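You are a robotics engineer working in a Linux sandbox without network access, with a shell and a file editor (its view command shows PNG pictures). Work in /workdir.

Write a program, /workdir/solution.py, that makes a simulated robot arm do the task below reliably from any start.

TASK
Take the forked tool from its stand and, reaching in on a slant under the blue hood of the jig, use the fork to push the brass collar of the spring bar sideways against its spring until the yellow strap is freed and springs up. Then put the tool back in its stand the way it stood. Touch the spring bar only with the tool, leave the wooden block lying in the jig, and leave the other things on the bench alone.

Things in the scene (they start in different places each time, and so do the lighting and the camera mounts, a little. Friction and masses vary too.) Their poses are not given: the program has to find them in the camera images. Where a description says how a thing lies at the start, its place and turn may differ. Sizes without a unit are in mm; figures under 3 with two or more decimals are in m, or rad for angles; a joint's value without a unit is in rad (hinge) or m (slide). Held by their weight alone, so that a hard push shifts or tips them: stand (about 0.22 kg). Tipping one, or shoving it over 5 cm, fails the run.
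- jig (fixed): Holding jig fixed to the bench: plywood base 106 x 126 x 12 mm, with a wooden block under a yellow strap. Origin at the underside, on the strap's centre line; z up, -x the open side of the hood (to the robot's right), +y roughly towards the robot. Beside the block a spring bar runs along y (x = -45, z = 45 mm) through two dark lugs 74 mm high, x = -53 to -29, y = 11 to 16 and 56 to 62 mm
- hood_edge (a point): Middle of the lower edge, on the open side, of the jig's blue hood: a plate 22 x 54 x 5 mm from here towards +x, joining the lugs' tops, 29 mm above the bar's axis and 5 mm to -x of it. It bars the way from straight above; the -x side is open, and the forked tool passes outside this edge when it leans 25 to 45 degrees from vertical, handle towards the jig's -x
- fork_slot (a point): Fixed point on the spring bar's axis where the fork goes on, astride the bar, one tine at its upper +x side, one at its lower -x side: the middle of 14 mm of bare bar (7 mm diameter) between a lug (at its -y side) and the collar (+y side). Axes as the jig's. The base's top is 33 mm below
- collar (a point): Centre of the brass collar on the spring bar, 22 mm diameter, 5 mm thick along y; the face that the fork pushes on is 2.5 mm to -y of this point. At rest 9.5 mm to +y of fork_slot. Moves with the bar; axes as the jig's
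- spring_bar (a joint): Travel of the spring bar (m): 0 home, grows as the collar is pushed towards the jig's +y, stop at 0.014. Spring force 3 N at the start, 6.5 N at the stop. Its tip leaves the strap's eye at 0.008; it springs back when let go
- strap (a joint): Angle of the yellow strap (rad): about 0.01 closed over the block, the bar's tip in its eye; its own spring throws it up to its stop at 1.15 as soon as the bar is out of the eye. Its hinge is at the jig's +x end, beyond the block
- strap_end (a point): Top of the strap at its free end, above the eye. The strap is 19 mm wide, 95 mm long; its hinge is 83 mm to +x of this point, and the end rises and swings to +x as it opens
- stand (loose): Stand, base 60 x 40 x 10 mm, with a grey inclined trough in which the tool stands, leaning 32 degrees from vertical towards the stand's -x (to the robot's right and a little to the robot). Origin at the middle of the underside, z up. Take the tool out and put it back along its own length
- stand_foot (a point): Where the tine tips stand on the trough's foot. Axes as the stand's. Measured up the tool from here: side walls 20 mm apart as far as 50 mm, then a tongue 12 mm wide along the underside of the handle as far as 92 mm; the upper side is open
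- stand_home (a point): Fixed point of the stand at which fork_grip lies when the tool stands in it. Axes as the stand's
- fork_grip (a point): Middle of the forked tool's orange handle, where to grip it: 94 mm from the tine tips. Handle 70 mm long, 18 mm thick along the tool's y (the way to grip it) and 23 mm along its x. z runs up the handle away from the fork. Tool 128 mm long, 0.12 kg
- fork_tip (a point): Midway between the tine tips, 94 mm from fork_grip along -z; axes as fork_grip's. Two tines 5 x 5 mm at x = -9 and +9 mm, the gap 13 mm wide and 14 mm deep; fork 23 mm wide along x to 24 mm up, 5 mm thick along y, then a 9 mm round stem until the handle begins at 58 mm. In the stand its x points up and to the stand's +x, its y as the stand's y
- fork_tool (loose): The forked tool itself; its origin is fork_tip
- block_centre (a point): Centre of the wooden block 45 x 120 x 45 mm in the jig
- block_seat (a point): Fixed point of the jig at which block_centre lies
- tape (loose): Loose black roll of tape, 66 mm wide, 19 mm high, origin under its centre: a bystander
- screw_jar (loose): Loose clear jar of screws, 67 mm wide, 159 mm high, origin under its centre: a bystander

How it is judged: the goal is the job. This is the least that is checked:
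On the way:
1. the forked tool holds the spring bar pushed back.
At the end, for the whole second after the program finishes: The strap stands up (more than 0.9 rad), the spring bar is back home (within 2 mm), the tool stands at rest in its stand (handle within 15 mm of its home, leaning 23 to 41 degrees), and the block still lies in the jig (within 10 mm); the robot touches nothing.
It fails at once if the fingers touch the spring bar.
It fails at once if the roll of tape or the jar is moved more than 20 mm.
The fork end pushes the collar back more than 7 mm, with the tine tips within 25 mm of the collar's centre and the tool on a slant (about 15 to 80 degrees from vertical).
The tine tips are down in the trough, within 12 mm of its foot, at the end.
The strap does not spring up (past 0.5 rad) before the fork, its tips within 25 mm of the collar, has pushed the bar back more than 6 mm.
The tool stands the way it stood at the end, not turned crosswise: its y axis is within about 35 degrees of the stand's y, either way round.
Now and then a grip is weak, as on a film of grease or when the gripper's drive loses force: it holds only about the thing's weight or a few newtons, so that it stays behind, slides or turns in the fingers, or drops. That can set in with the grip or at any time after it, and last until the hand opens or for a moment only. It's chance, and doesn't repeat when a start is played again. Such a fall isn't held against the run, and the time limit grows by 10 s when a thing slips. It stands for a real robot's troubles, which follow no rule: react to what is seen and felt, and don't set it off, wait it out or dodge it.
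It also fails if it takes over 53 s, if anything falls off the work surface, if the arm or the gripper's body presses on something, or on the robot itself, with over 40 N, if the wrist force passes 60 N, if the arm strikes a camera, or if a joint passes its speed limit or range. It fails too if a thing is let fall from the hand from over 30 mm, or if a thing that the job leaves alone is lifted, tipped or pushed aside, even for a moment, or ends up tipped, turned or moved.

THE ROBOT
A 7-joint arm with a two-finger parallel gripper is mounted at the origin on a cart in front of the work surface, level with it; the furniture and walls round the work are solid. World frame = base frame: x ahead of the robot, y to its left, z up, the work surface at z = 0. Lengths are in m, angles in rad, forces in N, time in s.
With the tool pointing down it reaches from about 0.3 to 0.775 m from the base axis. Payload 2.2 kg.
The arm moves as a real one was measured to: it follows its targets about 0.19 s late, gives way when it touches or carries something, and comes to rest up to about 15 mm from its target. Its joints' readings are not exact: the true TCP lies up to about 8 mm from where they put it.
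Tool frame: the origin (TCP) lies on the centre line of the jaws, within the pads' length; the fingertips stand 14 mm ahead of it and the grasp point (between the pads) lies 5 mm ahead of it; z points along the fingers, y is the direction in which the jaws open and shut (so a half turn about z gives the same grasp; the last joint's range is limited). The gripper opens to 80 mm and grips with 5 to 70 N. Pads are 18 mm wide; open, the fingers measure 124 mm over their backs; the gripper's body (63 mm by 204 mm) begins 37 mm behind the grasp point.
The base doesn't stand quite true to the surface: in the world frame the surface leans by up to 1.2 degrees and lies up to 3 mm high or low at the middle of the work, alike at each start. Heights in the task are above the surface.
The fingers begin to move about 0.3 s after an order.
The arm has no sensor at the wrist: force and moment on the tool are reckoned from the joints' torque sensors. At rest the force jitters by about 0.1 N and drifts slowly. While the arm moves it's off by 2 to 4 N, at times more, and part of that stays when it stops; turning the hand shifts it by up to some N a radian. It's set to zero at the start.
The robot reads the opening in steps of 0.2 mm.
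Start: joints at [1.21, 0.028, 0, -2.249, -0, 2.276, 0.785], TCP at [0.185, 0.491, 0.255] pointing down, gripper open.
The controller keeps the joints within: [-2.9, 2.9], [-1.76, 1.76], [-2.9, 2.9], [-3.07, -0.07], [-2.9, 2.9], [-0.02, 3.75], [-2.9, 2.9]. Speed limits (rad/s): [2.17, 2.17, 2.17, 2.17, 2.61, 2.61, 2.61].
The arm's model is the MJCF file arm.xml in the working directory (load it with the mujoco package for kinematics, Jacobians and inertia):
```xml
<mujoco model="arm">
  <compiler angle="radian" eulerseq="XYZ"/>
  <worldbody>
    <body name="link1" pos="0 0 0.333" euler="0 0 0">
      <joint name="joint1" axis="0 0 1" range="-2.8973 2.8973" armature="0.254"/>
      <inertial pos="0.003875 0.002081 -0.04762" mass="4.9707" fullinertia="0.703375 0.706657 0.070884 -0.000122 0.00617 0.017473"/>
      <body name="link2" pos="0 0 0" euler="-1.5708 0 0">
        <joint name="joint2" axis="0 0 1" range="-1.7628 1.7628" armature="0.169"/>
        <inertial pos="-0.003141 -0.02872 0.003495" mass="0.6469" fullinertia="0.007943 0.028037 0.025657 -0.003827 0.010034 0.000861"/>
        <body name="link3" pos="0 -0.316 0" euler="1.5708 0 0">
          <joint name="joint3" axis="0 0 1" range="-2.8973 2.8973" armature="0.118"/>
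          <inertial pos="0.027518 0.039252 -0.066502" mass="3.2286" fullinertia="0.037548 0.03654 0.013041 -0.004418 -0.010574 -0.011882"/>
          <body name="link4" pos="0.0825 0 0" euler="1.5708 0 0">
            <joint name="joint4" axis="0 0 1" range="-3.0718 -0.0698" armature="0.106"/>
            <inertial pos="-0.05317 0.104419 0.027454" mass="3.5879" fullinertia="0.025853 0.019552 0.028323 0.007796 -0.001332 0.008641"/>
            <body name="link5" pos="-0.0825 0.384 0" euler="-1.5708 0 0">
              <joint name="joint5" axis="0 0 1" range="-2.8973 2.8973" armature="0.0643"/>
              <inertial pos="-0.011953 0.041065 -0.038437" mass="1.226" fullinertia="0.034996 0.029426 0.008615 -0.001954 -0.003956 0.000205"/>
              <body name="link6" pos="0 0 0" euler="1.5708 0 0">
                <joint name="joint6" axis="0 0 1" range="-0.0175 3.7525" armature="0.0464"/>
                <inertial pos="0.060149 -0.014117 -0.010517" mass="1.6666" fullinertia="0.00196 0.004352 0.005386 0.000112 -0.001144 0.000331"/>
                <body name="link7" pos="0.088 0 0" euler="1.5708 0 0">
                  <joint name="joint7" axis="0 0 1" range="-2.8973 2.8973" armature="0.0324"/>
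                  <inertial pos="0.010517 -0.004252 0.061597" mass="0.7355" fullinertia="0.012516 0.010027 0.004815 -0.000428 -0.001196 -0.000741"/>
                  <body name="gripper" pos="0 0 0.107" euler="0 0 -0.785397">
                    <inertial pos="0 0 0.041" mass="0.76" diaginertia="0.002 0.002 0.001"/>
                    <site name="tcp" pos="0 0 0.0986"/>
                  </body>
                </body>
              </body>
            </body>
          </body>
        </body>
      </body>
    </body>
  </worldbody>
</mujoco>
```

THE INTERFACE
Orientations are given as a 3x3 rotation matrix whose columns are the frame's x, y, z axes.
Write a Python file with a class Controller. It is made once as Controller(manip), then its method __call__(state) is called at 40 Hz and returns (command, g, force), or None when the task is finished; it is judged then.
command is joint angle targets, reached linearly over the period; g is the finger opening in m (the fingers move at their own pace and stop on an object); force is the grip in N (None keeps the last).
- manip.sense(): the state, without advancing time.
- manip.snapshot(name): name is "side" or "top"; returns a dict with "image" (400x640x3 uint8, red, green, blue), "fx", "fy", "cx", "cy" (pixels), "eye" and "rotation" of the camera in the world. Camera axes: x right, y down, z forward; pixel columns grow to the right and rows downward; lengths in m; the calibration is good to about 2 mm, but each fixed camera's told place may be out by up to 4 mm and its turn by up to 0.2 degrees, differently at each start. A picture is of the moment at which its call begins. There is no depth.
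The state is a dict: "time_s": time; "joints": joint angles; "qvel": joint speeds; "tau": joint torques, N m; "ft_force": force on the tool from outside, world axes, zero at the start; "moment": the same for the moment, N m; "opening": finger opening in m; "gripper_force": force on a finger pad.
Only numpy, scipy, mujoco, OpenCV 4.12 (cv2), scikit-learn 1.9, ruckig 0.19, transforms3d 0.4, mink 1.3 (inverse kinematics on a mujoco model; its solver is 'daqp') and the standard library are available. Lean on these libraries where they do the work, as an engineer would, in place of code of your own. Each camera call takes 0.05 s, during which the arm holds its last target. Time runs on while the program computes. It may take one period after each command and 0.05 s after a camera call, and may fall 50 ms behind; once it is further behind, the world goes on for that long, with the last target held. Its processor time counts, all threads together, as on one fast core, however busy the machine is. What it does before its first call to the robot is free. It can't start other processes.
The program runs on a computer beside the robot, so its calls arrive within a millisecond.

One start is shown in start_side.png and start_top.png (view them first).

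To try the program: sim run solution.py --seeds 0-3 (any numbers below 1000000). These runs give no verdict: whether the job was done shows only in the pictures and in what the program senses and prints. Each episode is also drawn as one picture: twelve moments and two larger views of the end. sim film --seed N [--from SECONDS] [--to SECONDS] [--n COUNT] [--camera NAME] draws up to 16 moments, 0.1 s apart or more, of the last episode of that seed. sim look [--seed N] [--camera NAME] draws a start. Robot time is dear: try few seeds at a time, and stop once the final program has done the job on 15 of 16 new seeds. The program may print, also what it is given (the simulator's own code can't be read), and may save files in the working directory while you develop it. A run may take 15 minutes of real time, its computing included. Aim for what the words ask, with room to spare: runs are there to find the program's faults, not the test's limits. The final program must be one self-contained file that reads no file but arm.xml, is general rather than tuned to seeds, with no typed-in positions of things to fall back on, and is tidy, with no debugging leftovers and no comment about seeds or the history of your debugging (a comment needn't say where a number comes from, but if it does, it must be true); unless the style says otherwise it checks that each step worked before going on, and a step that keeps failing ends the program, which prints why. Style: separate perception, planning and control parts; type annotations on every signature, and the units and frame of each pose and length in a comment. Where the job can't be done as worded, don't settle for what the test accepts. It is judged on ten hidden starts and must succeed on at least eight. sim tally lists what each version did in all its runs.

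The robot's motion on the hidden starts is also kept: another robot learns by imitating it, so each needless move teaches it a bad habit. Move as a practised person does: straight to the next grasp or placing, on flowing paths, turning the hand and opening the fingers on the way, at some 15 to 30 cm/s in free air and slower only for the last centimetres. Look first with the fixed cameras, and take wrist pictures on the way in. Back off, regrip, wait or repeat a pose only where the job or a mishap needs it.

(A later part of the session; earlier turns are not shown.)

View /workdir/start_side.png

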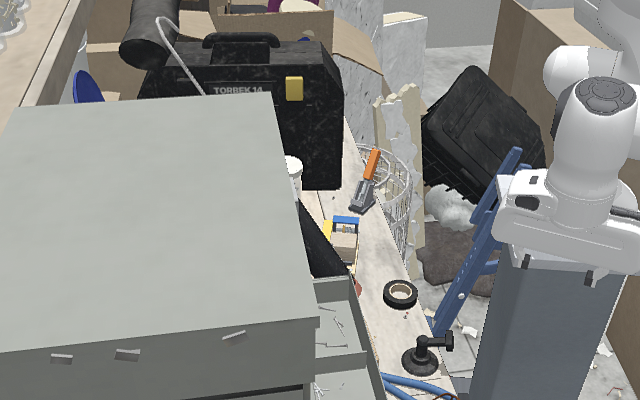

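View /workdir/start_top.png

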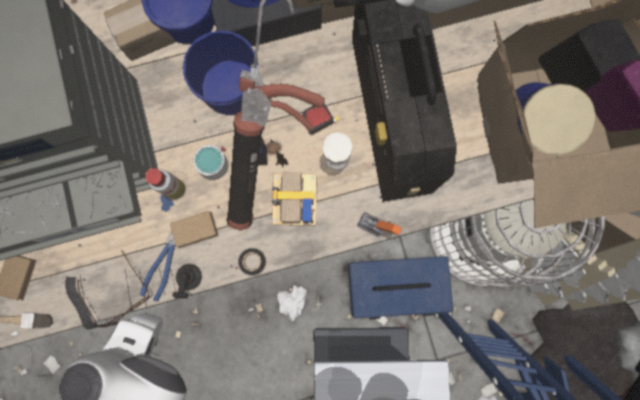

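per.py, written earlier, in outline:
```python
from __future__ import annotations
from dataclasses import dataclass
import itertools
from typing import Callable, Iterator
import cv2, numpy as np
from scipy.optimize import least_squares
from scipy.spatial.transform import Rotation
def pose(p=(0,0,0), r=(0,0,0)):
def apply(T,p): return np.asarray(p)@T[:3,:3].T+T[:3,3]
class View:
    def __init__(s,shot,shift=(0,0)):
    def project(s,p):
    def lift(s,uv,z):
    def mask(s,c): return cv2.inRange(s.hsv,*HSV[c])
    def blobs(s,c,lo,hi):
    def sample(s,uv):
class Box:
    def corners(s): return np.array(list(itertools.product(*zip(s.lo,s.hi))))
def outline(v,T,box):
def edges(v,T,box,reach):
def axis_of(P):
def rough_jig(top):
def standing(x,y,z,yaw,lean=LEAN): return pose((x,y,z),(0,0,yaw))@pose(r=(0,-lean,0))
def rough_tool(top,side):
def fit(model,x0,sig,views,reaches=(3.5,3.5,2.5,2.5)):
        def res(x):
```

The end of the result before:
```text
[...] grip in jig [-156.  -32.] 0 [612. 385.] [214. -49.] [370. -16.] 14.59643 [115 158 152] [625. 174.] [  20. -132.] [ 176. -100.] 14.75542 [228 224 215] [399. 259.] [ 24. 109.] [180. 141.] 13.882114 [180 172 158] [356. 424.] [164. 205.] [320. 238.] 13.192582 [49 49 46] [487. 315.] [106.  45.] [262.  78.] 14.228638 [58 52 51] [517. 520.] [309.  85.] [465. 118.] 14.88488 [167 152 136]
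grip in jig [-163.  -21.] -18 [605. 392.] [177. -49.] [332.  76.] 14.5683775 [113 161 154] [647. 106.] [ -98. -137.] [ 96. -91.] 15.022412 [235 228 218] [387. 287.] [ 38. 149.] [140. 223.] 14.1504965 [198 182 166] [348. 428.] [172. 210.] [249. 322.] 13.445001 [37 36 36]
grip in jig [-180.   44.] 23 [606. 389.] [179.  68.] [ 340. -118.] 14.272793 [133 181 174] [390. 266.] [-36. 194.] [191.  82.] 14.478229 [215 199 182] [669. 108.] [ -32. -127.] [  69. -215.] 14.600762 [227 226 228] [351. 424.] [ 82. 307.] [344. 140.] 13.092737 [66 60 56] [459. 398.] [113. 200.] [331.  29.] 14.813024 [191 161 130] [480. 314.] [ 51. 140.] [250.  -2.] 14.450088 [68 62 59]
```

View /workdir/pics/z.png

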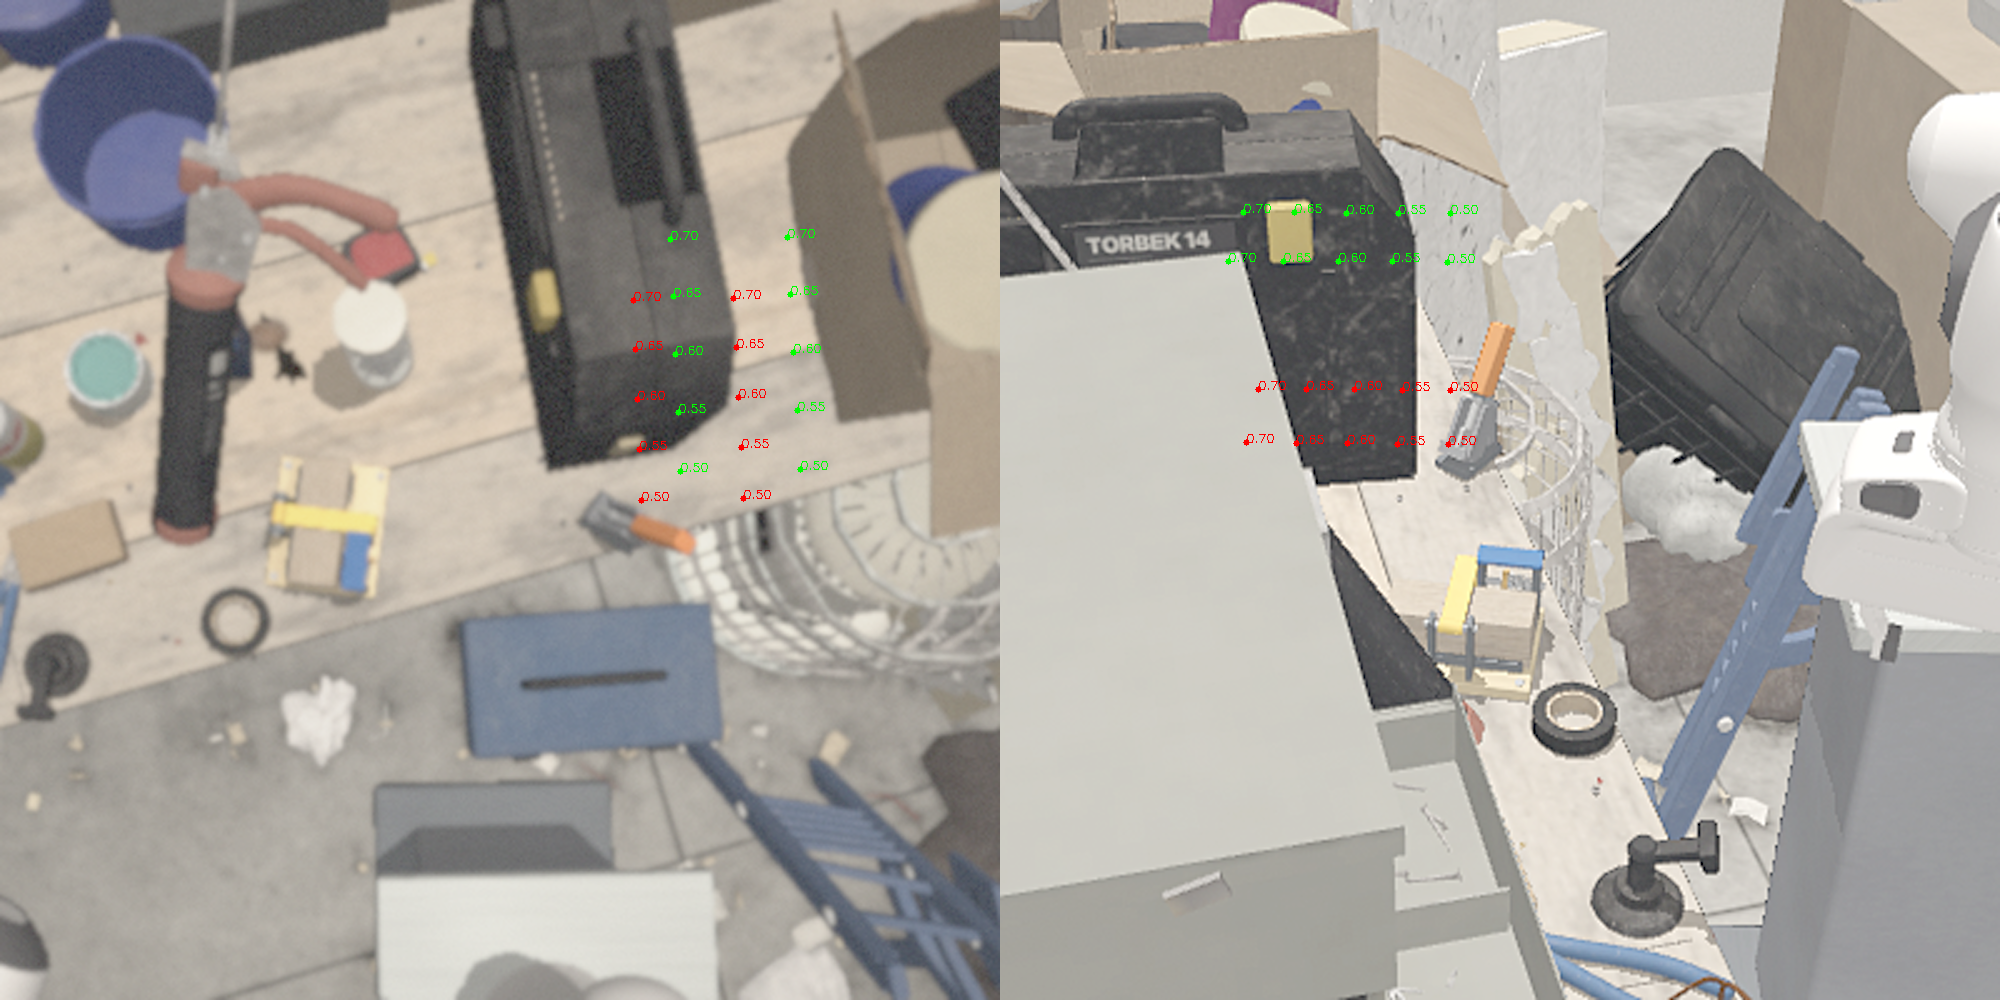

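```bash
cd /workdir; cat > exp_head.py <<'E'

import mujoco, mink, pickle, time
DT=.025
class Kin:
    def __init__(s):
        s.m=mujoco.MjModel.from_xml_path('arm.xml'); s.cfg=mink.Configuration(s.m); s.d=mujoco.MjData(s.m)
        s.task=mink.FrameTask('tcp','site',1.,.3); s.post=mink.PostureTask(s.m,np.array([0,0,1e-2,0,0,0,0])); s.post.set_target(np.zeros(7))
        s.lim=[mink.ConfigurationLimit(s.m)]
    def fk(s,q):
        s.d.qpos[:]=q; mujoco.mj_kinematics(s.m,s.d); T=np.eye(4); T[:3,3]=s.d.site_xpos[0]; T[:3,:3]=s.d.site_xmat[0].reshape(3,3); return T
    def ik(s,T,q,n=2):
        s.cfg.update(q); s.task.set_target(mink.SE3.from_matrix(T))
        for _ in range(n): s.cfg.integrate_inplace(mink.solve_ik(s.cfg,[s.task,s.post],1.,'daqp',1e-4,limits=s.lim),1.)
        return s.cfg.q
FLIP=pose(r=(np.pi,0,0))
class Base:
    def __init__(s,m):
        s.m=m; s.k=Kin(); s.gen=s.run(); s.log=[]; s.shots=[]; s.g=.08; s.f=40; s.ki=0; s.I=np.zeros(7); s.hist=[]
    def __call__(s,st):
        s.st=st
        if not s.log: s.q=np.array(st['joints']); s.T=s.k.fk(s.q)
        try: next(s.gen)
        except StopIteration:
            pickle.dump((s.log,s.shots),open('data/%s_%s.pkl'%(s.name,s.tag),'wb')); return None
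        s.hist.append(s.q.copy())
        if len(s.hist)>8: s.I+=s.ki*DT*(s.hist[-9]-st['joints'])
        s.log.append(dict(st,ref=s.q.copy(),cmd=s.q+s.I))
        return s.q+s.I,s.g,s.f
    def move(s,T,dur):
        T0=s.T; r=Rotation.from_matrix(T[:3,:3]@T0[:3,:3].T).as_rotvec(); n=int(dur/DT)
        for i in range(1,n+1):
            u=i/n; u=u**3*(10-15*u+6*u*u); X=pose(r=r*u)@T0; X[:3,3]=T0[:3,3]+u*(T[:3,3]-T0[:3,3]); s.T=X; s.q=s.k.ik(X,s.q); yield
    def wait(s,t):
        for _ in range(int(t/DT)): yield
    def snap(s): s.shots.append((s.st,s.m.snapshot('top'),s.m.snapshot('side')))
    def look(s):
        s.snap(); top,side=View(s.shots[0][1]),View(s.shots[0][2]); j=rough_jig(top); e,c,yaw=rough_tool(top,side)
        J=lambda x:([(pose((x[0],x[1],0),(0,0,x[2])),b) for b in (HOOD,STRAP)],0)
        xj=fit(J,j[1:],np.array([.02,.02,.2]),[top])[0]
        M=lambda x:([(standing(x[0],x[1],.097,x[2])@pose((0,0,-.094)),HANDLE)],0)
        xt=fit(M,(c[0],c[1],yaw),np.array([.02,.02,.2]),[top])[0]
        print(xj,xt); s.tag='%d'%(xj[0]*1e3)
        s.J=J(xj)[0][0][0]; s.tool=M(xt)[0][0][0]
E
sed -i 's/STRAP=Box.*/STRAP=Box((-.054,-.0095,.0585),(.0435,.0095,.0625),"yellow")/' per.py
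cat per.py exp_head.py > e1.py; cat >> e1.py <<'E'
class Controller(Base):
    name='e1'
    def run(s):
        s.look(); G=pose((0,0,.099))@FLIP
        up=lambda T,d:T@pose((0,0,d))
        s.g=.05
        yield from s.move(pose((0,0,.03))@up(s.tool,.06)@G,2.5); yield from s.wait(.8); s.ki=2.5; yield from s.wait(1)
        yield from s.move(up(s.tool,.05)@G,1); yield from s.wait(.6); s.snap()
        yield from s.move(s.tool@G,1); yield from s.wait(.8); s.snap()
        s.g=0; yield from s.wait(1.2); s.snap()
        yield from s.move(up(s.tool,.07)@pose((.015,0,0))@G,1); yield from s.wait(.6); s.snap()
        S=s.J@pose((-.045,.023,.045),(0,-np.radians(42),0))
        yield from s.move(pose((0,0,.03))@up(S,.06)@G,1.5)
        yield from s.move(up(S,.04)@G,1); yield from s.wait(1); s.snap()
        for d in ((0,.002,0),(0,-.002,0),(.002,0,0),(-.002,0,0)):
            yield from s.move(up(S,.04)@pose(d)@G,.3); yield from s.wait(.8)
        s.snap()
E
sim run e1.py --seeds 4 --film; ls pics
```

```text
seed 4: stopped at 4.12 s: the arm or the gripper's body pressed on something with over 40 N (gripper body/arm wrist3 on tool_case_c18) (4.12 s)
  peaks (forces smoothed over 0.04 s; joint_speed as a share of its limit): {'wrist_N': 40.99, 'joint_speed': 0.82}
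  printed:
    [0.47876884 0.21904903 1.32772649] [0.46924659 0.04525536 1.28219302]
seed 4 drawn, picture: /workdir/pics/film_17_4.png
1 run
all_side.png
all_top.png
film_17_4.png
look_1.png
z.png
z2.png
```

View /workdir/pics/film_17_4.png

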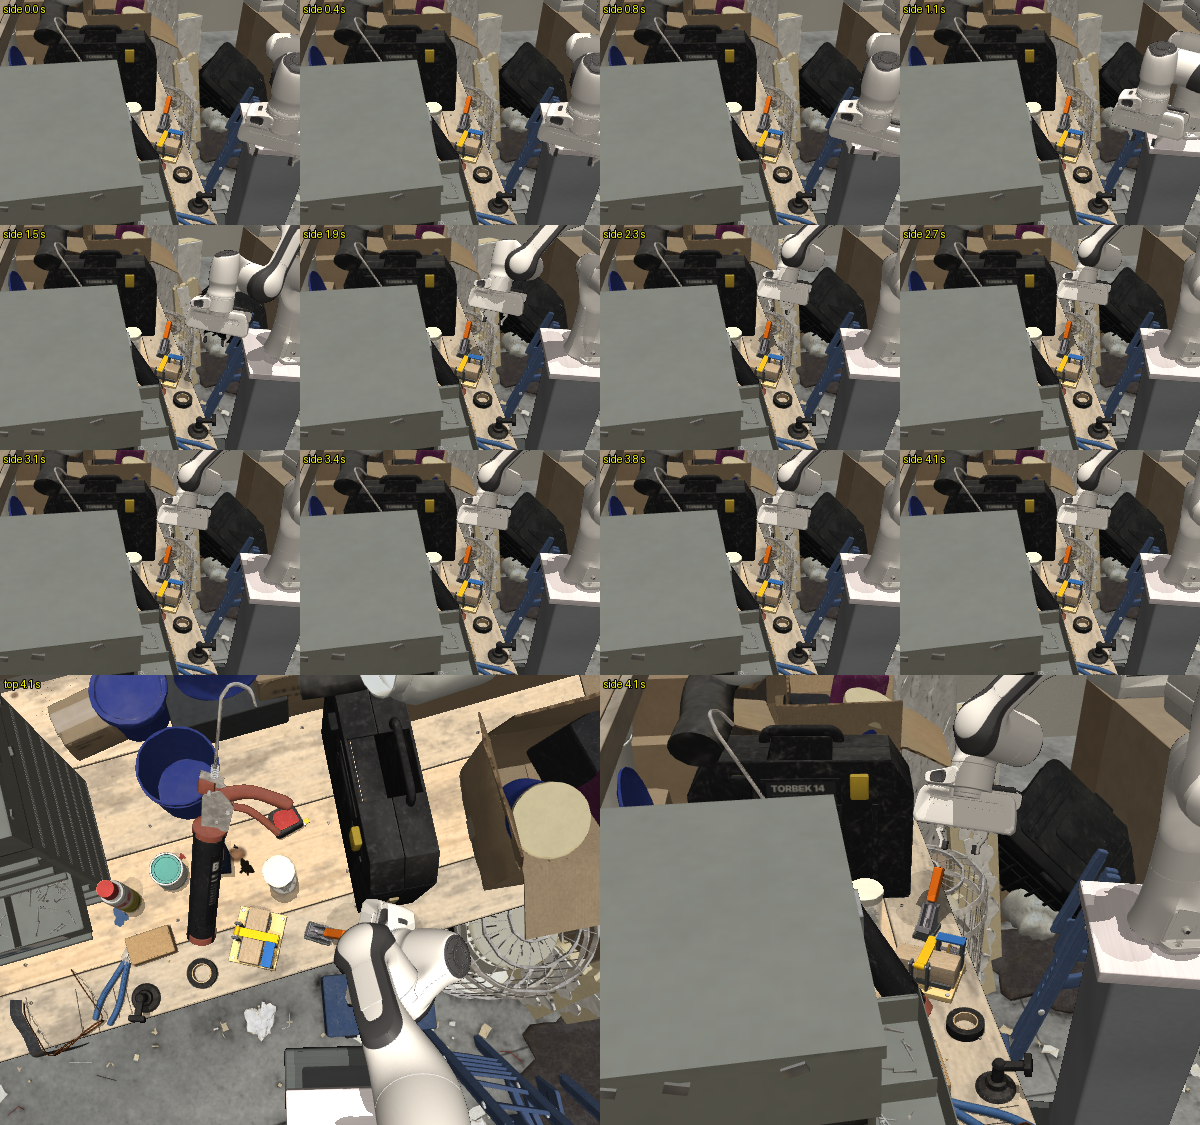

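```bash
cd /workdir; cat > obs.py <<'E'
from per import *
GX,GY=np.meshgrid(np.arange(.3,.85,.003),np.arange(-.35,.5,.003),indexing='ij')
def find_case(top,ref):
    val=cv2.GaussianBlur(top.hsv[...,2],(0,0),.7)
    g=np.stack([GX,GY,0*GX],-1)
    uv=top.project(g).astype(np.float32); v0=cv2.remap(val,uv[...,0],uv[...,1],1)
    lo,hi=np.percentile(v0,[8,75])
    occ=np.ones(GX.shape,bool)
    for z,fr in ((0,.3),(.05,.4),(.1,.4),(.15,.4)):
        g[...,2]=z; uv=top.project(g).astype(np.float32); occ&=cv2.remap(val,uv[...,0],uv[...,1],1)<lo+fr*(hi-lo)
    occ=cv2.morphologyEx(occ.astype(np.uint8),cv2.MORPH_CLOSE,np.ones((3,3)))
    core=cv2.morphologyEx(occ,cv2.MORPH_OPEN,np.ones((13,13)))
    n,lab,st,_=cv2.connectedComponentsWithStats(core); out=[]
    for i in range(1,n):
        if st[i,4]>800:
            P=np.c_[GX[lab==i],GY[lab==i]].astype(np.float32); out.append(cv2.minAreaRect(P))
    return out,occ,(lo,hi)
def find_jar(top):
    cs=cv2.HoughCircles(top.rgb[...,2].copy(),cv2.HOUGH_GRADIENT_ALT,1,10,param1=60,param2=.6,minRadius=12,maxRadius=18)[0]
    sc=[top.sample(c[None,None,:2]+np.mgrid[-7:8:2,-7:8:2].T).reshape(-1,3).mean(0).min() for c in cs]
    i=np.argsort(sc)[::-1]; return top.lift(cs[i[0],:2],.159),np.array(sc)[i[:2]]
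E
cat > t4.py <<'E'
from obs import *
import pickle,glob,time
np.set_printoptions(precision=0,suppress=True,linewidth=200)
fs=sorted(glob.glob('data/g*.pkl')); g,L=pickle.load(open('data/fit.pk','rb')); I=[]
FLIP=pose(r=(np.pi,0,0))
body=np.array([(x,y,z) for x in(-.0315,0,.0315) for y in np.linspace(-.102,.102,15) for z in (-.037,-.06,-.08,-.1)])
def sdbox(P,T,h):
    q=abs((P-T[:3,3])@T[:3,:3])-h; return (np.linalg.norm(np.maximum(q,0),axis=-1)+np.minimum(q.max(-1),0)).min()
for f,l in zip(fs,L):
    d=pickle.load(open(f,'rb')); top=View(d['top'][0]); r,occ,t=find_case(top,0); jar,sc=find_jar(top); I.append(occ[::-1,::-1]*255)
    (c,sz,a)=min(r,key=lambda r:r[0][1]); C=pose((*c,0),(0,0,np.radians(a))); h=np.array([sz[0]/2,sz[1]/2,.33])
    print(len(r),np.array(sorted(cv2.boxPoints((c,sz,a)).tolist()))[:2].ravel()*1e3,jar*1e3,sc,end=' ')
    J=pose((l[0]/1e3,l[1]/1e3,0),(0,0,l[2]/57.3)); S=standing(l[3]/1e3,l[4]/1e3,.097,l[5]/57.3)@pose((0,0,-.094))
    def cl(H,stand):
        P=apply(H,body); dj=np.c_[np.linalg.norm(P[:,:2]-jar[:2],axis=1)-.0335,P[:,2]-.159]
        o=[sdbox(P,C,h),(np.linalg.norm(np.maximum(dj,0),axis=1)+np.minimum(dj.max(1),0)).min(),sdbox(P,J,[.055,.065,.08]),P[:,2].min()]
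        if stand:o.append(sdbox(P,S@pose((-.005,0,.043)),[.015,.015,.049]))
        return min(o)
    for fam in (0,1):
        R=[]
        for ph in range(-60,61,10):
          for gz in ((.094,.11) if fam==0 else (.11,)):
            G=pose((0,0,gz),(0,0,fam*np.pi/2))@pose(r=(0,np.radians(ph),0))@FLIP
            a=min(cl(S@pose((0,0,u))@G,0) for u in (0,.025,.05))
            b=max(min(cl(J@pose((-.045,.023,.045),(0,-np.radians(th),0))@pose((0,0,u))@G,1) for u in (-.01,.035)) for th in (38,44))
            R.append((min(a,b)*1e3,ph,gz*1e3,a*1e3,b*1e3))
        print('AB'[fam],np.array(max(R)),'nom %.0f'%max(r[0] for r in R if r[1]==0),end=' ')
    print()
cv2.imwrite('pics/z.png',np.vstack([np.hstack(I[i:i+4]) for i in range(0,16,4)]))
E
python t4.py
```

View /workdir/pics/z.png

```text
1 [ 537.  -13.  563. -182.] [661.  80. 159.] [206. 155.] A [-18.  60.  94. -18.  16.] nom -26 B [ 28.  10. 110.  41.  28.] nom 26 
1 [ 533.   -8.  559. -175.] [649. 160. 159.] [196. 142.] A [ -1.  10. 110.   2.  -1.] nom -2 B [ 52.  50. 110.  52.  61.] nom 19 
1 [ 535.  -16.  560. -181.] [610. 183. 159.] [228. 144.] A [ 16. -40.  94.  21.  16.] nom 4 B [ 49.  60. 110.  49.  54.] nom 15 
1 [ 539.  -12.  565. -177.] [647. 110. 159.] [210. 123.] A [10. 60. 94. 10. 31.] nom -6 B [ 28.  60. 110.  49.  28.] nom 27 
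1 [ 534.  -12.  559. -178.] [647.  94. 159.] [225. 164.] A [  1.  30. 110.   5.   1.] nom -12 B [ 11.  10. 110.  82.  11.] nom 8 
1 [ 530.  -11.  555. -177.] [596. 162. 159.] [230. 206.] A [-11.  60.  94. -11.  22.] nom -23 B [ 56.  50. 110.  56.  58.] nom 21 
1 [ 537.  -14.  562. -178.] [642. 130. 159.] [204. 185.] A [ 12. -40. 110.  13.  12.] nom -6 B [ 52.  50. 110.  52.  61.] nom 16 
1 [ 537.   -8.  562. -179.] [572.  76. 159.] [213. 205.] A [-12.  40. 110. -12.   2.] nom -30 B [ -2.  20. 110.  60.  -2.] nom -6 
1 [ 535.  -14.  561. -182.] [647. 134. 159.] [229. 148.] A [ 14. -10.  94.  24.  14.] nom 13 B [ 55.  50. 110.  56.  55.] nom 27 
1 [ 541.  -12.  566. -177.] [605. 223. 159.] [229. 139.] A [-19. -50. 110.  65. -19.] nom -37 B [  7.   0. 110.  29.   7.] nom 7 
1 [ 535.  -11.  561. -177.] [651. 111. 159.] [206. 139.] A [-18.  60.  94. -18.  12.] nom -30 B [ 35.  60. 110.  49.  35.] nom 25 
1 [ 536.  -10.  560. -174.] [654. 192. 159.] [223. 216.] A [-12.  60.  94. -12.  54.] nom -69 B [ 19.  60. 110.  19.  54.] nom -21 
1 [ 530.  -12.  555. -179.] [629. 103. 159.] [202. 159.] A [-12. -60. 110. -12.  -9.] nom -39 B [ 49.  60. 110.  49.  54.] nom 3 
1 [ 536.  -12.  562. -177.] [230. 534. 159.] [214. 213.] A [-13. -60. 110. -13.  -6.] nom -15 B [ 56.  50. 110.  56.  61.] nom 29 
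1 [ 534.   -8.  560. -174.] [647. 106. 159.] [217. 138.] A [-19.  60.  94. -19.  26.] nom -43 B [ 49.  60. 110.  49.  54.] nom 10 
1 [ 534.   -9.  560. -175.] [669. 108. 159.] [226. 205.] A [20. 60. 94. 24. 20.] nom -5 B [ 20. -20. 110.  32.  20.] nom 11
```

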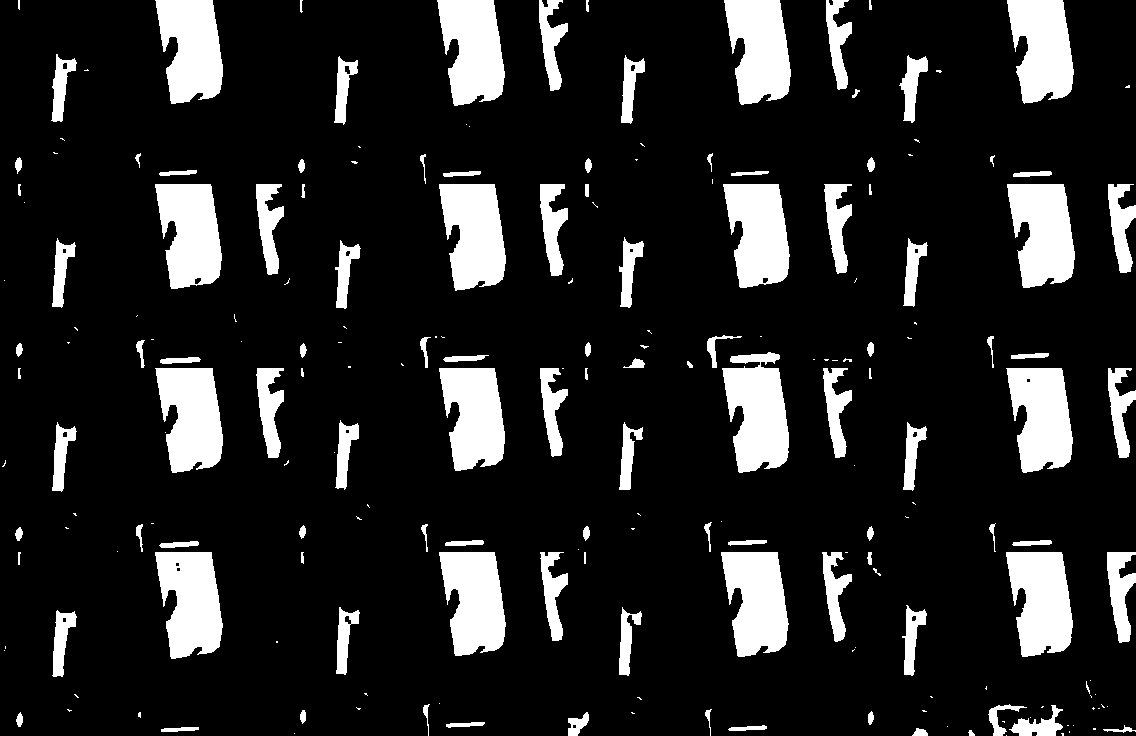

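```bash
cd /workdir; cat per.py exp_head.py > e1.py; cat >> e1.py <<'E'
class Controller(Base):
    name='e1'
    def __call__(s,st):
        if np.linalg.norm(st['ft_force'])>25: print('abort',st['time_s']); s.gen=iter(())
        return Base.__call__(s,st)
    def run(s):
        s.look(); G=pose((0.003,0,.110),(0,0,-np.pi/2))@pose(r=(0,np.radians(-40),0))@FLIP@pose((0,0,-.005))
        print((s.tool@G).round(2))
        up=lambda T,d:T@pose((0,0,d))
        s.g=.05; s.f=70
        yield from s.move(pose((0,0,.03))@s.tool@G@pose((0,0,-.06)),3); yield from s.wait(.8); s.ki=2.5; yield from s.wait(1)
        yield from s.move(s.tool@G@pose((0,0,-.04)),1); yield from s.wait(.6); s.snap()
        yield from s.move(s.tool@G,1); yield from s.wait(.8); s.snap()
        s.g=0; yield from s.wait(1.2); s.snap()
        yield from s.move(up(s.tool,.06)@pose((.005,0,0))@G,1); yield from s.wait(.6); s.snap()
        S=s.J@pose((-.045,.023,.045),(0,-np.radians(42),0))
        yield from s.move(pose((0,0,.04))@up(s.tool,.06)@pose((.02,0,0))@G,.6)
        yield from s.move(pose((0,0,.03))@up(S,.06)@G,1.5)
        yield from s.move(up(S,.04)@G,1); yield from s.wait(1); s.snap()
        for d in ((0,.003,0),(0,-.003,0),(.003,0,0),(-.003,0,0)):
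            yield from s.move(up(S,.04)@pose(d)@G,.3); yield from s.wait(1)
        s.snap(); s.ki=0
        for d in ((0,.01,0),(0,-.01,0),(0,0,0),(-.01,0,0),(0,0,0),(0,0,.01)):
            yield from s.move(up(S,.04)@pose(d)@G,.7); yield from s.wait(.6)
        s.snap()
E
python - <<'E'
import sys; sys.path.insert(0,'/workdir')
from per import *
FLIP=pose(r=(np.pi,0,0))
print((standing(.46,-.1,.097,1.)@pose((0.003,0,.016),(0,0,-np.pi/2))@pose(r=(0,np.radians(-40),0))@FLIP).round(2))
print((standing(.46,-.1,.097,1.)@pose((0.003,0,.016),(0,0,-np.pi/2))@pose(r=(0,np.radians(0),0))@FLIP).round(2))
E
```

```text
[[ 0.46 -0.46  0.76  0.46]
 [-0.7  -0.71 -0.01 -0.1 ]
 [ 0.55 -0.53 -0.65  0.11]
 [ 0.    0.    0.    1.  ]]
[[ 0.84 -0.46  0.29  0.46]
 [-0.54 -0.71  0.45 -0.1 ]
 [ 0.   -0.53 -0.85  0.11]
 [ 0.    0.    0.    1.  ]]
```

```bash
cd /workdir; cat > t5.py <<'E'
from e1 import *
np.set_printoptions(precision=2,suppress=True,linewidth=200)
k=Kin(); q0=np.array([1.21, 0.028, 0, -2.249, -0, 2.276, 0.785])
for P in ((.464,-.103,.097,1.),(.447,.066,.097,1.45),(.45,-.06,.097,.8),(.44,.11,.11,1.4)):
  for ph in (-20,0,20,30,40,50,60):
    T=standing(*P)@pose((0.003,0,.016),(0,0,-np.pi/2))@pose(r=(0,np.radians(-ph),0))@FLIP
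    t=time.time();q=k.ik(T,np.array([0,0,0,-2.3,0,2.3,1.3]),30); print(P,ph,q,np.abs(k.fk(q)-T).max().round(4),k.d.xpos[5],round((time.time()-t)/30*1e3,2))
E
python t5.py
```

```text
(0.464, -0.103, 0.097, 1.0) -20 [-0.4   0.33 -0.   -2.27  0.72  2.15  0.31] 0.0 [ 0.41 -0.18  0.32] 0.34
(0.464, -0.103, 0.097, 1.0) 0 [-0.32  0.21 -0.   -2.47  1.1   2.53  0.06] 0.0 [ 0.37 -0.12  0.32] 0.36
(0.464, -0.103, 0.097, 1.0) 20 [ 1.53 -1.14 -1.69 -2.51  1.27  3.75 -0.53] 0.0008 [ 0.37 -0.08  0.32] 0.34
(0.464, -0.103, 0.097, 1.0) 30 [-1.04  0.48  0.57 -2.74 -0.43  3.75  1.34] 0.0046 [ 0.26 -0.11  0.21] 0.31
(0.464, -0.103, 0.097, 1.0) 40 [-1.61  0.43  1.26 -2.95  0.23  3.75  0.77] 0.1393 [ 0.22 -0.06  0.26] 0.32
(0.464, -0.103, 0.097, 1.0) 50 [ 1.51  1.71 -1.18 -2.57 -2.9   2.69 -0.16] 0.5198 [ 0.33 -0.    0.19] 0.32
(0.464, -0.103, 0.097, 1.0) 60 [-0.16  0.19 -0.16 -2.67  2.9   2.29 -1.56] 0.132 [ 0.31 -0.1   0.28] 0.35
(0.447, 0.066, 0.097, 1.45) -20 [-0.04  0.3   0.   -2.32  0.67  2.14  0.26] 0.0 [ 0.44 -0.02  0.32] 0.3
(0.447, 0.066, 0.097, 1.45) 0 [ 0.03  0.18 -0.   -2.52  1.06  2.5   0.01] 0.0 [0.38 0.01 0.32] 0.3
(0.447, 0.066, 0.097, 1.45) 20 [ 1.34 -1.71 -1.89 -2.62 -1.91  2.25  1.85] 0.0009 [ 0.32 -0.09  0.22] 0.38
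(0.447, 0.066, 0.097, 1.45) 30 [ 1.84 -1.   -1.8  -2.77  0.63  3.75  0.03] 0.0036 [0.29 0.05 0.27] 0.34
(0.447, 0.066, 0.097, 1.45) 40 [-0.95  0.22  0.62 -2.88 -0.92  3.75  1.58] 0.1146 [ 0.24 -0.07  0.25] 0.74
(0.447, 0.066, 0.097, 1.45) 50 [-1.9   1.76  1.06 -2.7  -2.83  2.38  2.36] 0.0004 [ 0.27 -0.06  0.18] 0.44
(0.447, 0.066, 0.097, 1.45) 60 [-1.89  1.76  0.47 -2.93 -1.01  2.63  0.08] 0.9835 [0.13 0.04 0.13] 0.36
(0.45, -0.06, 0.097, 0.8) -20 [-0.31  0.23 -0.   -2.44  0.94  2.3   0.37] 0.0 [ 0.38 -0.12  0.32] 0.35
(0.45, -0.06, 0.097, 0.8) 0 [-0.17  0.15 -0.   -2.57  1.4   2.68  0.08] 0.0 [ 0.36 -0.06  0.32] 0.32
(0.45, -0.06, 0.097, 0.8) 20 [-0.45  0.33  0.07 -2.78 -0.58  3.75  1.85] 0.0008 [ 0.26 -0.1   0.22] 0.35
(0.45, -0.06, 0.097, 0.8) 30 [-0.63  0.3   0.4  -2.83 -0.12  3.75  1.53] 0.0576 [ 0.26 -0.05  0.23] 0.39
(0.45, -0.06, 0.097, 0.8) 40 [-0.33 -0.23  0.52 -2.94  1.06  3.75  0.68] 0.3278 [0.24 0.04 0.34] 0.35
(0.45, -0.06, 0.097, 0.8) 50 [ 1.89  1.76 -1.05 -2.69  2.78  2.43  0.64] 0.0004 [0.28 0.07 0.17] 0.41
(0.45, -0.06, 0.097, 0.8) 60 [ 1.65  1.76 -0.76 -2.7   2.02  3.71  1.69] 0.8133 [ 0.22 -0.02  0.1 ] 0.4
(0.44, 0.11, 0.11, 1.4) -20 [ 0.05  0.24  0.   -2.37  0.75  2.18  0.33] 0.0 [0.42 0.02 0.33] 0.38
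(0.44, 0.11, 0.11, 1.4) 0 [ 0.15  0.12 -0.   -2.55  1.14  2.56  0.09] 0.0 [0.36 0.06 0.33] 0.86
(0.44, 0.11, 0.11, 1.4) 20 [ 1.94 -1.06 -1.65 -2.64  1.17  3.75 -0.31] 0.0008 [0.33 0.09 0.32] 0.39
(0.44, 0.11, 0.11, 1.4) 30 [ 2.07 -0.69 -1.94 -2.84  0.27  3.75  0.67] 0.0148 [0.26 0.07 0.25] 0.36
(0.44, 0.11, 0.11, 1.4) 40 [-1.22  0.26  1.39 -2.89  0.1   3.75  1.09] 0.0805 [0.25 0.05 0.29] 0.45
(0.44, 0.11, 0.11, 1.4) 50 [-1.25 -0.88  1.82 -2.72  2.9   2.39 -0.57] 0.0025 [0.27 0.14 0.27] 0.31
(0.44, 0.11, 0.11, 1.4) 60 [-0.86 -1.76  2.06 -2.71  2.9   2.42  0.44] 0.0502 [0.23 0.16 0.19] 0.39
```

```bash
cd /workdir; sed -i 's/np.radians(-40)/np.radians(0)/' e1.py; sim run e1.py --seeds 1 --film; ls data | grep e1
```

```text
seed 1: ran (9.02 s)
  peaks (forces smoothed over 0.04 s; joint_speed as a share of its limit): {'wrist_N': 21.43, 'joint_speed': 0.59}
  printed:
    [0.48311423 0.2108249  1.42983285] [ 0.45904912 -0.10067758  1.06098419]
    [[ 0.87 -0.41  0.26  0.45]
     [-0.49 -0.74  0.46 -0.11]
     [ 0.   -0.53 -0.85  0.12]
     [ 0.    0.    0.    1.  ]]
    abort 7.725
seed 1 drawn, picture: /workdir/pics/film_18_1.png
1 run
e1_483.pkl
```

```bash
cd /workdir; cat > pl.py <<'E'
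import sys,pickle
from e1 import *
np.set_printoptions(precision=1,suppress=True,linewidth=200)
log,shots=pickle.load(open(sys.argv[1],'rb')); k=Kin()
for l in log[int(sys.argv[3]) if len(sys.argv)>3 else 0::int(sys.argv[2])]:
    a,b,c=k.fk(l['ref']),k.fk(l['joints']),k.fk(l['cmd'])
    print('%.2f'%l['time_s'],a[:3,3]*1e3,(b-a)[:3,3]*1e3,(c-a)[:3,3]*1e3,(l['joints']-l['cmd'])*1e3,l['ft_force'],round(l['opening']*1e3,1),round(l['gripper_force'],1))
E
python pl.py data/e1_483.pkl 5
```

View /workdir/pics/film_18_1.png

```text
0.00 [185.  490.5 254.4] [-0.  0.  0.] [0. 0. 0.] [-0.1  0.   0.1  0.  -0.  -0.  -0. ] [0. 0. 0.] 80.5 0.0
0.23 [185.3 489.7 254.3] [-0.3  0.7  0. ] [0. 0. 0.] [ 0.9  1.7  0.3  2.4 -0.6 -1.4 -0.4] [-0.1 -0.1 -0.1] 80.5 0.0
0.35 [186.7 486.3 254. ] [-1.8  3.8 -0. ] [0. 0. 0.] [ 5.9  9.9  0.6 13.5 -3.7 -7.7 -2.2] [0.5 1.  0.4] 80.5 0.0
0.47 [189.9 478.4 253.3] [-5.  10.8 -0.3] [0. 0. 0.] [ 17.2  28.4   1.3  38.  -10.7 -21.9  -5.9] [0.1 1.7 0.8] 76.4 0.0
0.60 [195.3 465.1 252.1] [-8.5 20.6 -1.4] [0. 0. 0.] [ 32.6  58.3   1.8  75.4 -22.9 -45.1  -9.2] [ 0.   1.7 -0.1] 64.8 0.0
0.72 [203.2 445.7 250.3] [-11.1  32.1  -2.3] [0. 0. 0.] [ 50.8  92.1   1.6 117.  -40.1 -69.   -8.2] [-1.3  2.2 -0.5] 52.9 0.0
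0.85 [213.7 420.  248. ] [-13.6  44.4  -2.3] [0. 0. 0.] [ 71.8 123.3   0.8 153.9 -55.6 -85.6  -4.8] [-0.8  1.9  0.9] 50.1 0.0
0.97 [226.5 388.3 245.1] [-16.   56.1  -1.6] [0. 0. 0.] [ 96.  149.1  -0.4 182.2 -71.8 -96.    4. ] [-0.6  2.7  0.8] 50.0 0.0
1.10 [241.6 351.2 241.7] [-18.1  66.4  -0.6] [0. 0. 0.] [123.7 167.6  -1.6 198.9 -91.5 -98.7  24.7] [-0.5  1.9 -0.8] 50.0 0.0
1.23 [258.6 309.4 237.9] [-20.1  74.9   0.6] [0. 0. 0.] [ 155.5  176.1   -2.4  201.2 -115.6  -92.    63.3] [-1.7  2.   0.3] 50.0 0.0
1.35 [277.  264.  233.7] [-22.2  81.1   1.7] [0. 0. 0.] [ 190.9  170.5   -3.6  186.6 -139.3  -75.7  104.2] [-1.8  1.6 -0.6] 50.0 0.0
1.48 [296.3 216.3 229.4] [-23.9  84.6   2.7] [0. 0. 0.] [ 226.9  145.9   -6.5  154.4 -158.3  -52.4  140.3] [-0.9  1.7  0.5] 50.0 0.0
1.60 [316.2 167.5 224.9] [-25.5  85.3   3.7] [0. 0. 0.] [ 258.2   99.3  -10.9  106.3 -169.6  -26.5  167.5] [-1.7  0.7 -0.5] 50.0 0.0
1.73 [335.9 118.9 220.5] [-27.5  83.9   4.8] [0. 0. 0.] [ 277.5   34.7  -15.7   47.9 -170.    -2.9  178.8] [-1.9  1.1 -0.8] 50.0 0.0
1.85 [354.9  72.  216.2] [-28.6  80.7   6. ] [0. 0. 0.] [ 278.9  -34.4  -19.   -13.  -157.9   23.   169. ] [-2.6  1.  -0.9] 50.0 0.0
1.98 [372.8  27.9 212.2] [-28.9  74.7   7.3] [0. 0. 0.] [ 263.2  -95.2  -22.7  -68.9 -136.5   51.5  139.8] [-2.6  0.8 -0.9] 50.0 0.0
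2.10 [389.1 -12.1 208.6] [-32.2  66.7   7.5] [0. 0. 0.] [ 233.8 -142.9  -26.4 -117.4 -112.2   68.3  100.3] [-3.8  0.8 -1.7] 50.0 0.0
2.23 [403.3 -47.1 205.4] [-33.9  58.6   8.4] [0. 0. 0.] [ 197.1 -165.   -29.2 -142.5  -90.    70.1   62. ] [-3.7  2.2 -1.2] 50.0 0.0
2.35 [415.2 -76.5 202.7] [-32.2  50.1   9. ] [0. 0. 0.] [ 159.1 -162.   -28.8 -144.9  -71.7   65.6   32.8] [-3.7  1.2 -2.1] 50.0 0.0
2.48 [424.6 -99.6 200.6] [-28.4  40.7   8.1] [0. 0. 0.] [ 124.1 -141.8  -26.6 -132.3  -57.4   59.1   14.6] [-4.6  1.8 -2. ] 50.0 0.0
2.60 [ 431.5 -116.6  199. ] [-23.7  30.7   5.9] [0. 0. 0.] [  93.8 -113.2  -24.5 -111.3  -46.1   51.8    4.9] [-5.1  1.7 -2.3] 50.0 0.0
2.73 [ 436.  -127.6  198. ] [-19.   20.7   3.1] [0. 0. 0.] [ 68.2 -82.8 -22.8 -86.8 -36.4  44.3  -2.5] [-5.9  1.3 -2.6] 50.0 0.0
2.85 [ 438.4 -133.6  197.5] [-14.5  11.4   0.6] [0. 0. 0.] [ 47.1 -55.  -21.5 -62.7 -28.5  37.1  -7.1] [-5.2  1.2 -1.1] 50.0 0.0
2.98 [ 439.3 -135.7  197.3] [-10.7   4.1  -1.3] [0. 0. 0.] [ 31.3 -33.  -20.1 -42.2 -22.5  31.1  -8.8] [-5.5  1.8 -1.4] 50.0 0.0
3.10 [ 439.3 -135.9  197.3] [-7.9 -0.2 -2.4] [0. 0. 0.] [ 21.9 -18.9 -18.4 -28.6 -18.7  27.3  -8.8] [-6.3  2.3 -1.6] 50.0 0.0
3.23 [ 439.3 -135.9  197.3] [-6.5 -1.2 -2.8] [0. 0. 0.] [ 19.  -13.4 -16.8 -23.  -17.2  25.9  -7.3] [-5.4  2.1 -1.5] 50.0 0.0
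3.35 [ 439.3 -135.9  197.3] [-5.9 -0.8 -2.6] [0. 0. 0.] [ 19.  -12.8 -15.4 -21.9 -16.9  25.8  -5.4] [-6.2  1.5 -1.6] 50.0 0.0
3.48 [ 439.3 -135.9  197.3] [-5.7 -0.5 -2.5] [0. 0. 0.] [ 18.9 -12.9 -14.6 -21.8 -16.7  25.8  -4.5] [-5.9  1.7 -1.3] 50.0 0.0
3.60 [ 439.3 -135.9  197.3] [-5.7 -0.4 -2.5] [0. 0. 0.] [ 18.9 -12.9 -14.5 -21.8 -16.7  25.8  -4.4] [-5.8  1.9 -1.7] 50.0 0.0
3.73 [ 439.3 -135.9  197.3] [-5.7 -0.4 -2.5] [0. 0. 0.] [ 19.  -12.8 -14.5 -21.7 -16.7  25.8  -4.3] [-5.8  1.9 -1.7] 50.0 0.0
3.85 [ 439.3 -135.9  197.3] [-5.7 -0.4 -2.5] [0. 0. 0.] [ 18.9 -12.8 -14.5 -21.8 -16.7  25.8  -4.3] [-5.8  2.1 -1.7] 50.0 0.0
3.98 [ 439.3 -135.9  197.3] [-5.7 -0.4 -2.5] [1.4 0.1 0.7] [ 23.7 -16.  -18.1 -27.2 -20.8  32.2  -5.4] [-6.   2.  -1.6] 50.0 0.0
4.10 [ 439.3 -135.9  197.3] [-5.4 -0.  -2.1] [3.2 0.2 1.4] [ 28.7 -20.  -21.8 -32.9 -23.6  37.5  -6. ] [-6.   2.2 -3.1] 50.0 0.0
4.22 [ 439.3 -135.9  197.3] [-4.2  0.4 -1. ] [4.7 0.1 1.9] [ 29.9 -23.2 -22.3 -34.9 -23.3  37.4  -5.4] [-5.8  0.9 -3.2] 50.0 0.0
4.35 [ 439.3 -135.9  197.3] [-2.8  0.4  0. ] [ 5.8 -0.   2.1] [ 28.1 -24.3 -21.  -33.8 -21.7  34.7  -4.7] [-7.4  1.8 -3.2] 50.0 0.0
4.47 [ 439.3 -135.9  197.3] [-1.5  0.2  0.4] [ 6.4 -0.1  2. ] [ 25.3 -23.2 -19.1 -31.1 -19.9  31.4  -4.4] [-6.9  0.2 -3.1] 50.0 0.0
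4.60 [ 439.3 -135.9  197.3] [-0.5 -0.1  0.4] [ 6.7 -0.1  1.8] [ 22.7 -20.7 -17.5 -28.  -18.4  28.9  -4.4] [-6.5  0.8 -2.7] 50.0 0.0
4.72 [ 439.3 -135.9  197.3] [ 0.1 -0.3  0. ] [ 6.7 -0.   1.8] [ 20.8 -17.8 -16.2 -25.3 -17.2  27.2  -4.5] [-6.7  1.1 -2.4] 50.0 0.0
4.85 [ 439.3 -135.9  197.3] [ 0.4 -0.3 -0.3] [6.6 0.1 1.9] [ 19.9 -15.4 -15.3 -23.5 -16.6  26.3  -4.6] [-6.1  1.1 -1.4] 50.0 0.0
4.97 [ 439.4 -135.8  196.9] [ 0.5 -0.3  0. ] [6.4 0.2 2. ] [ 19.1 -14.9 -14.9 -22.3 -17.1  25.1  -3.7] [-6.2  0.7 -1.4] 50.0 0.0
5.10 [ 439.8 -135.2  193.6] [ 0.2 -0.9  3.3] [6.3 0.2 2. ] [ 15.9 -21.8 -14.7 -21.3 -23.9  17.9   3. ] [-6.2  1.  -1.4] 50.0 0.0
5.22 [ 440.6 -133.7  186.2] [-0.5 -1.9 10.2] [6.2 0.3 2. ] [  8.9 -37.5 -14.1 -20.2 -37.2   2.3  18.4] [-5.6  1.3 -0.6] 50.0 0.0
5.35 [ 441.7 -131.7  176. ] [-1.7 -2.6 17.7] [6.2 0.4 1.3] [ -1.7 -56.8 -11.8 -19.9 -52.9 -20.7  42.6] [-5.2 -0.1 -0.2] 50.0 0.0
5.47 [ 442.9 -129.6  165.2] [-3.3 -2.  22.3] [ 6.4  0.1 -0.2] [-14.9 -71.7  -7.2 -20.8 -65.  -48.1  64.6] [-5.   0.4 -0.6] 50.0 0.0
5.60 [ 443.8 -127.9  156.5] [-4.1 -2.2 21.2] [ 6.8 -0.2 -2.3] [-27.2 -74.3  -1.5 -22.5 -65.8 -61.5  67.8] [-6.9  1.5 -0.4] 50.0 0.0
5.72 [ 444.4 -126.9  151.6] [-4.  -1.9 13.9] [ 7.5 -0.2 -4.1] [-30.3 -61.7   2.  -23.9 -55.4 -55.8  56.3] [-4.9  0.8  0. ] 50.0 0.0
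5.85 [ 444.5 -126.7  150.3] [-3.  -0.2  4.1] [ 8.2 -0.3 -4.8] [-26.2 -39.1   5.2 -22.5 -40.3 -40.8  39.7] [-5.6  0.  -1. ] 50.0 0.0
5.97 [ 444.5 -126.7  150.3] [-1.2  1.3 -2.6] [ 8.8 -0.6 -4.2] [-20.8 -19.2   8.2 -18.2 -30.2 -27.7  28.7] [-6.9  0.7 -0.8] 50.0 0.0
6.10 [ 444.5 -126.7  150.3] [ 0.6  1.8 -4.4] [ 8.8 -1.1 -2.9] [-18.   -8.6  11.3 -13.4 -26.3 -20.   24.7] [-5.5  1.  -1.2] 50.0 0.0
6.22 [ 444.5 -126.7  150.3] [ 2.1  1.4 -3.7] [ 8.3 -1.7 -1.7] [-18.   -4.   14.4  -9.2 -24.9 -16.2  23.6] [-6.6  1.3 -1.7] 50.0 0.0
6.35 [ 444.5 -126.7  150.3] [ 2.9  0.9 -3.1] [ 7.5 -2.  -0.6] [-19.5   0.4  17.5  -4.9 -24.3 -13.8  22.8] [-7.4  1.3 -2.3] 50.0 0.0
6.47 [ 444.5 -126.7  150.3] [ 2.9  0.4 -3. ] [ 6.6 -2.2  0.4] [-21.    4.7  19.8  -1.6 -23.8 -12.3  22. ] [-6.3  1.8 -2.3] 50.0 0.0
6.70 [ 444.8 -126.2  149.4] [ 2.3 -1.3 -2.2] [ 5.8 -2.   1.3] [-23.9   6.7  19.1   0.9 -26.1 -12.9  21.9] [-5.4  2.2 -1.6] 50.0 0.0
6.83 [ 445.9 -124.2  145.9] [ 1.2 -3.4  1.4] [ 5.  -1.7  2.2] [-30.3   1.1  18.9   2.1 -36.1 -19.2  27.6] [-5.3  2.3 -1.5] 50.0 0.0
6.95 [ 447.8 -120.8  139.6] [-0.2 -5.8  7.8] [ 4.1 -1.5  2.8] [-39.  -13.   18.    1.3 -50.  -31.4  37.1] [-4.9  1.7 -1.4] 50.0 0.0
7.08 [ 450.2 -116.6  131.8] [-0.9 -7.5 15.6] [ 3.2 -1.3  2.2] [-46.5 -34.2  17.3  -2.  -61.7 -44.3  47.3] [-5.6 -0.9 -1.9] 50.0 0.0
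7.20 [ 452.4 -112.5  124.4] [-1.4 -7.8 20.2] [ 2.2 -1.1  0.1] [-48.7 -52.7  17.1  -8.1 -66.2 -48.1  53.7] [-7.6 -3.2 10.1] 50.0 6.1
7.33 [ 454.  -109.6  119.1] [-0.2 -9.3 25.6] [ 1.  -0.3 -4. ] [-48.2 -76.5  13.4 -13.6 -63.1 -46.3  55.6] [-8.8 -2.5 10.2] 50.0 5.6
7.45 [ 454.8 -108.3  116.7] [ 1.1 -8.8 27. ] [ -0.3   1.4 -10.3] [-44.6 -95.6  10.  -18.6 -53.4 -42.9  52.1] [-9.7 -3.  13.8] 50.0 7.6
7.58 [ 454.9 -108.2  116.4] [ 1.3 -6.6 22.9] [ -1.6   3.3 -17.4] [ -39.1 -104.5    7.3  -23.   -42.7  -37.    46.6] [-6.4 -2.6  9.1] 50.0 4.0
7.70 [ 454.9 -108.2  116.4] [-2.6 -2.6  8.7] [ -1.7   4.6 -22. ] [-30.8 -86.7   5.4 -27.9 -36.  -27.4  38.2] [-7.3 -2.5 12. ] 50.0 6.5
```

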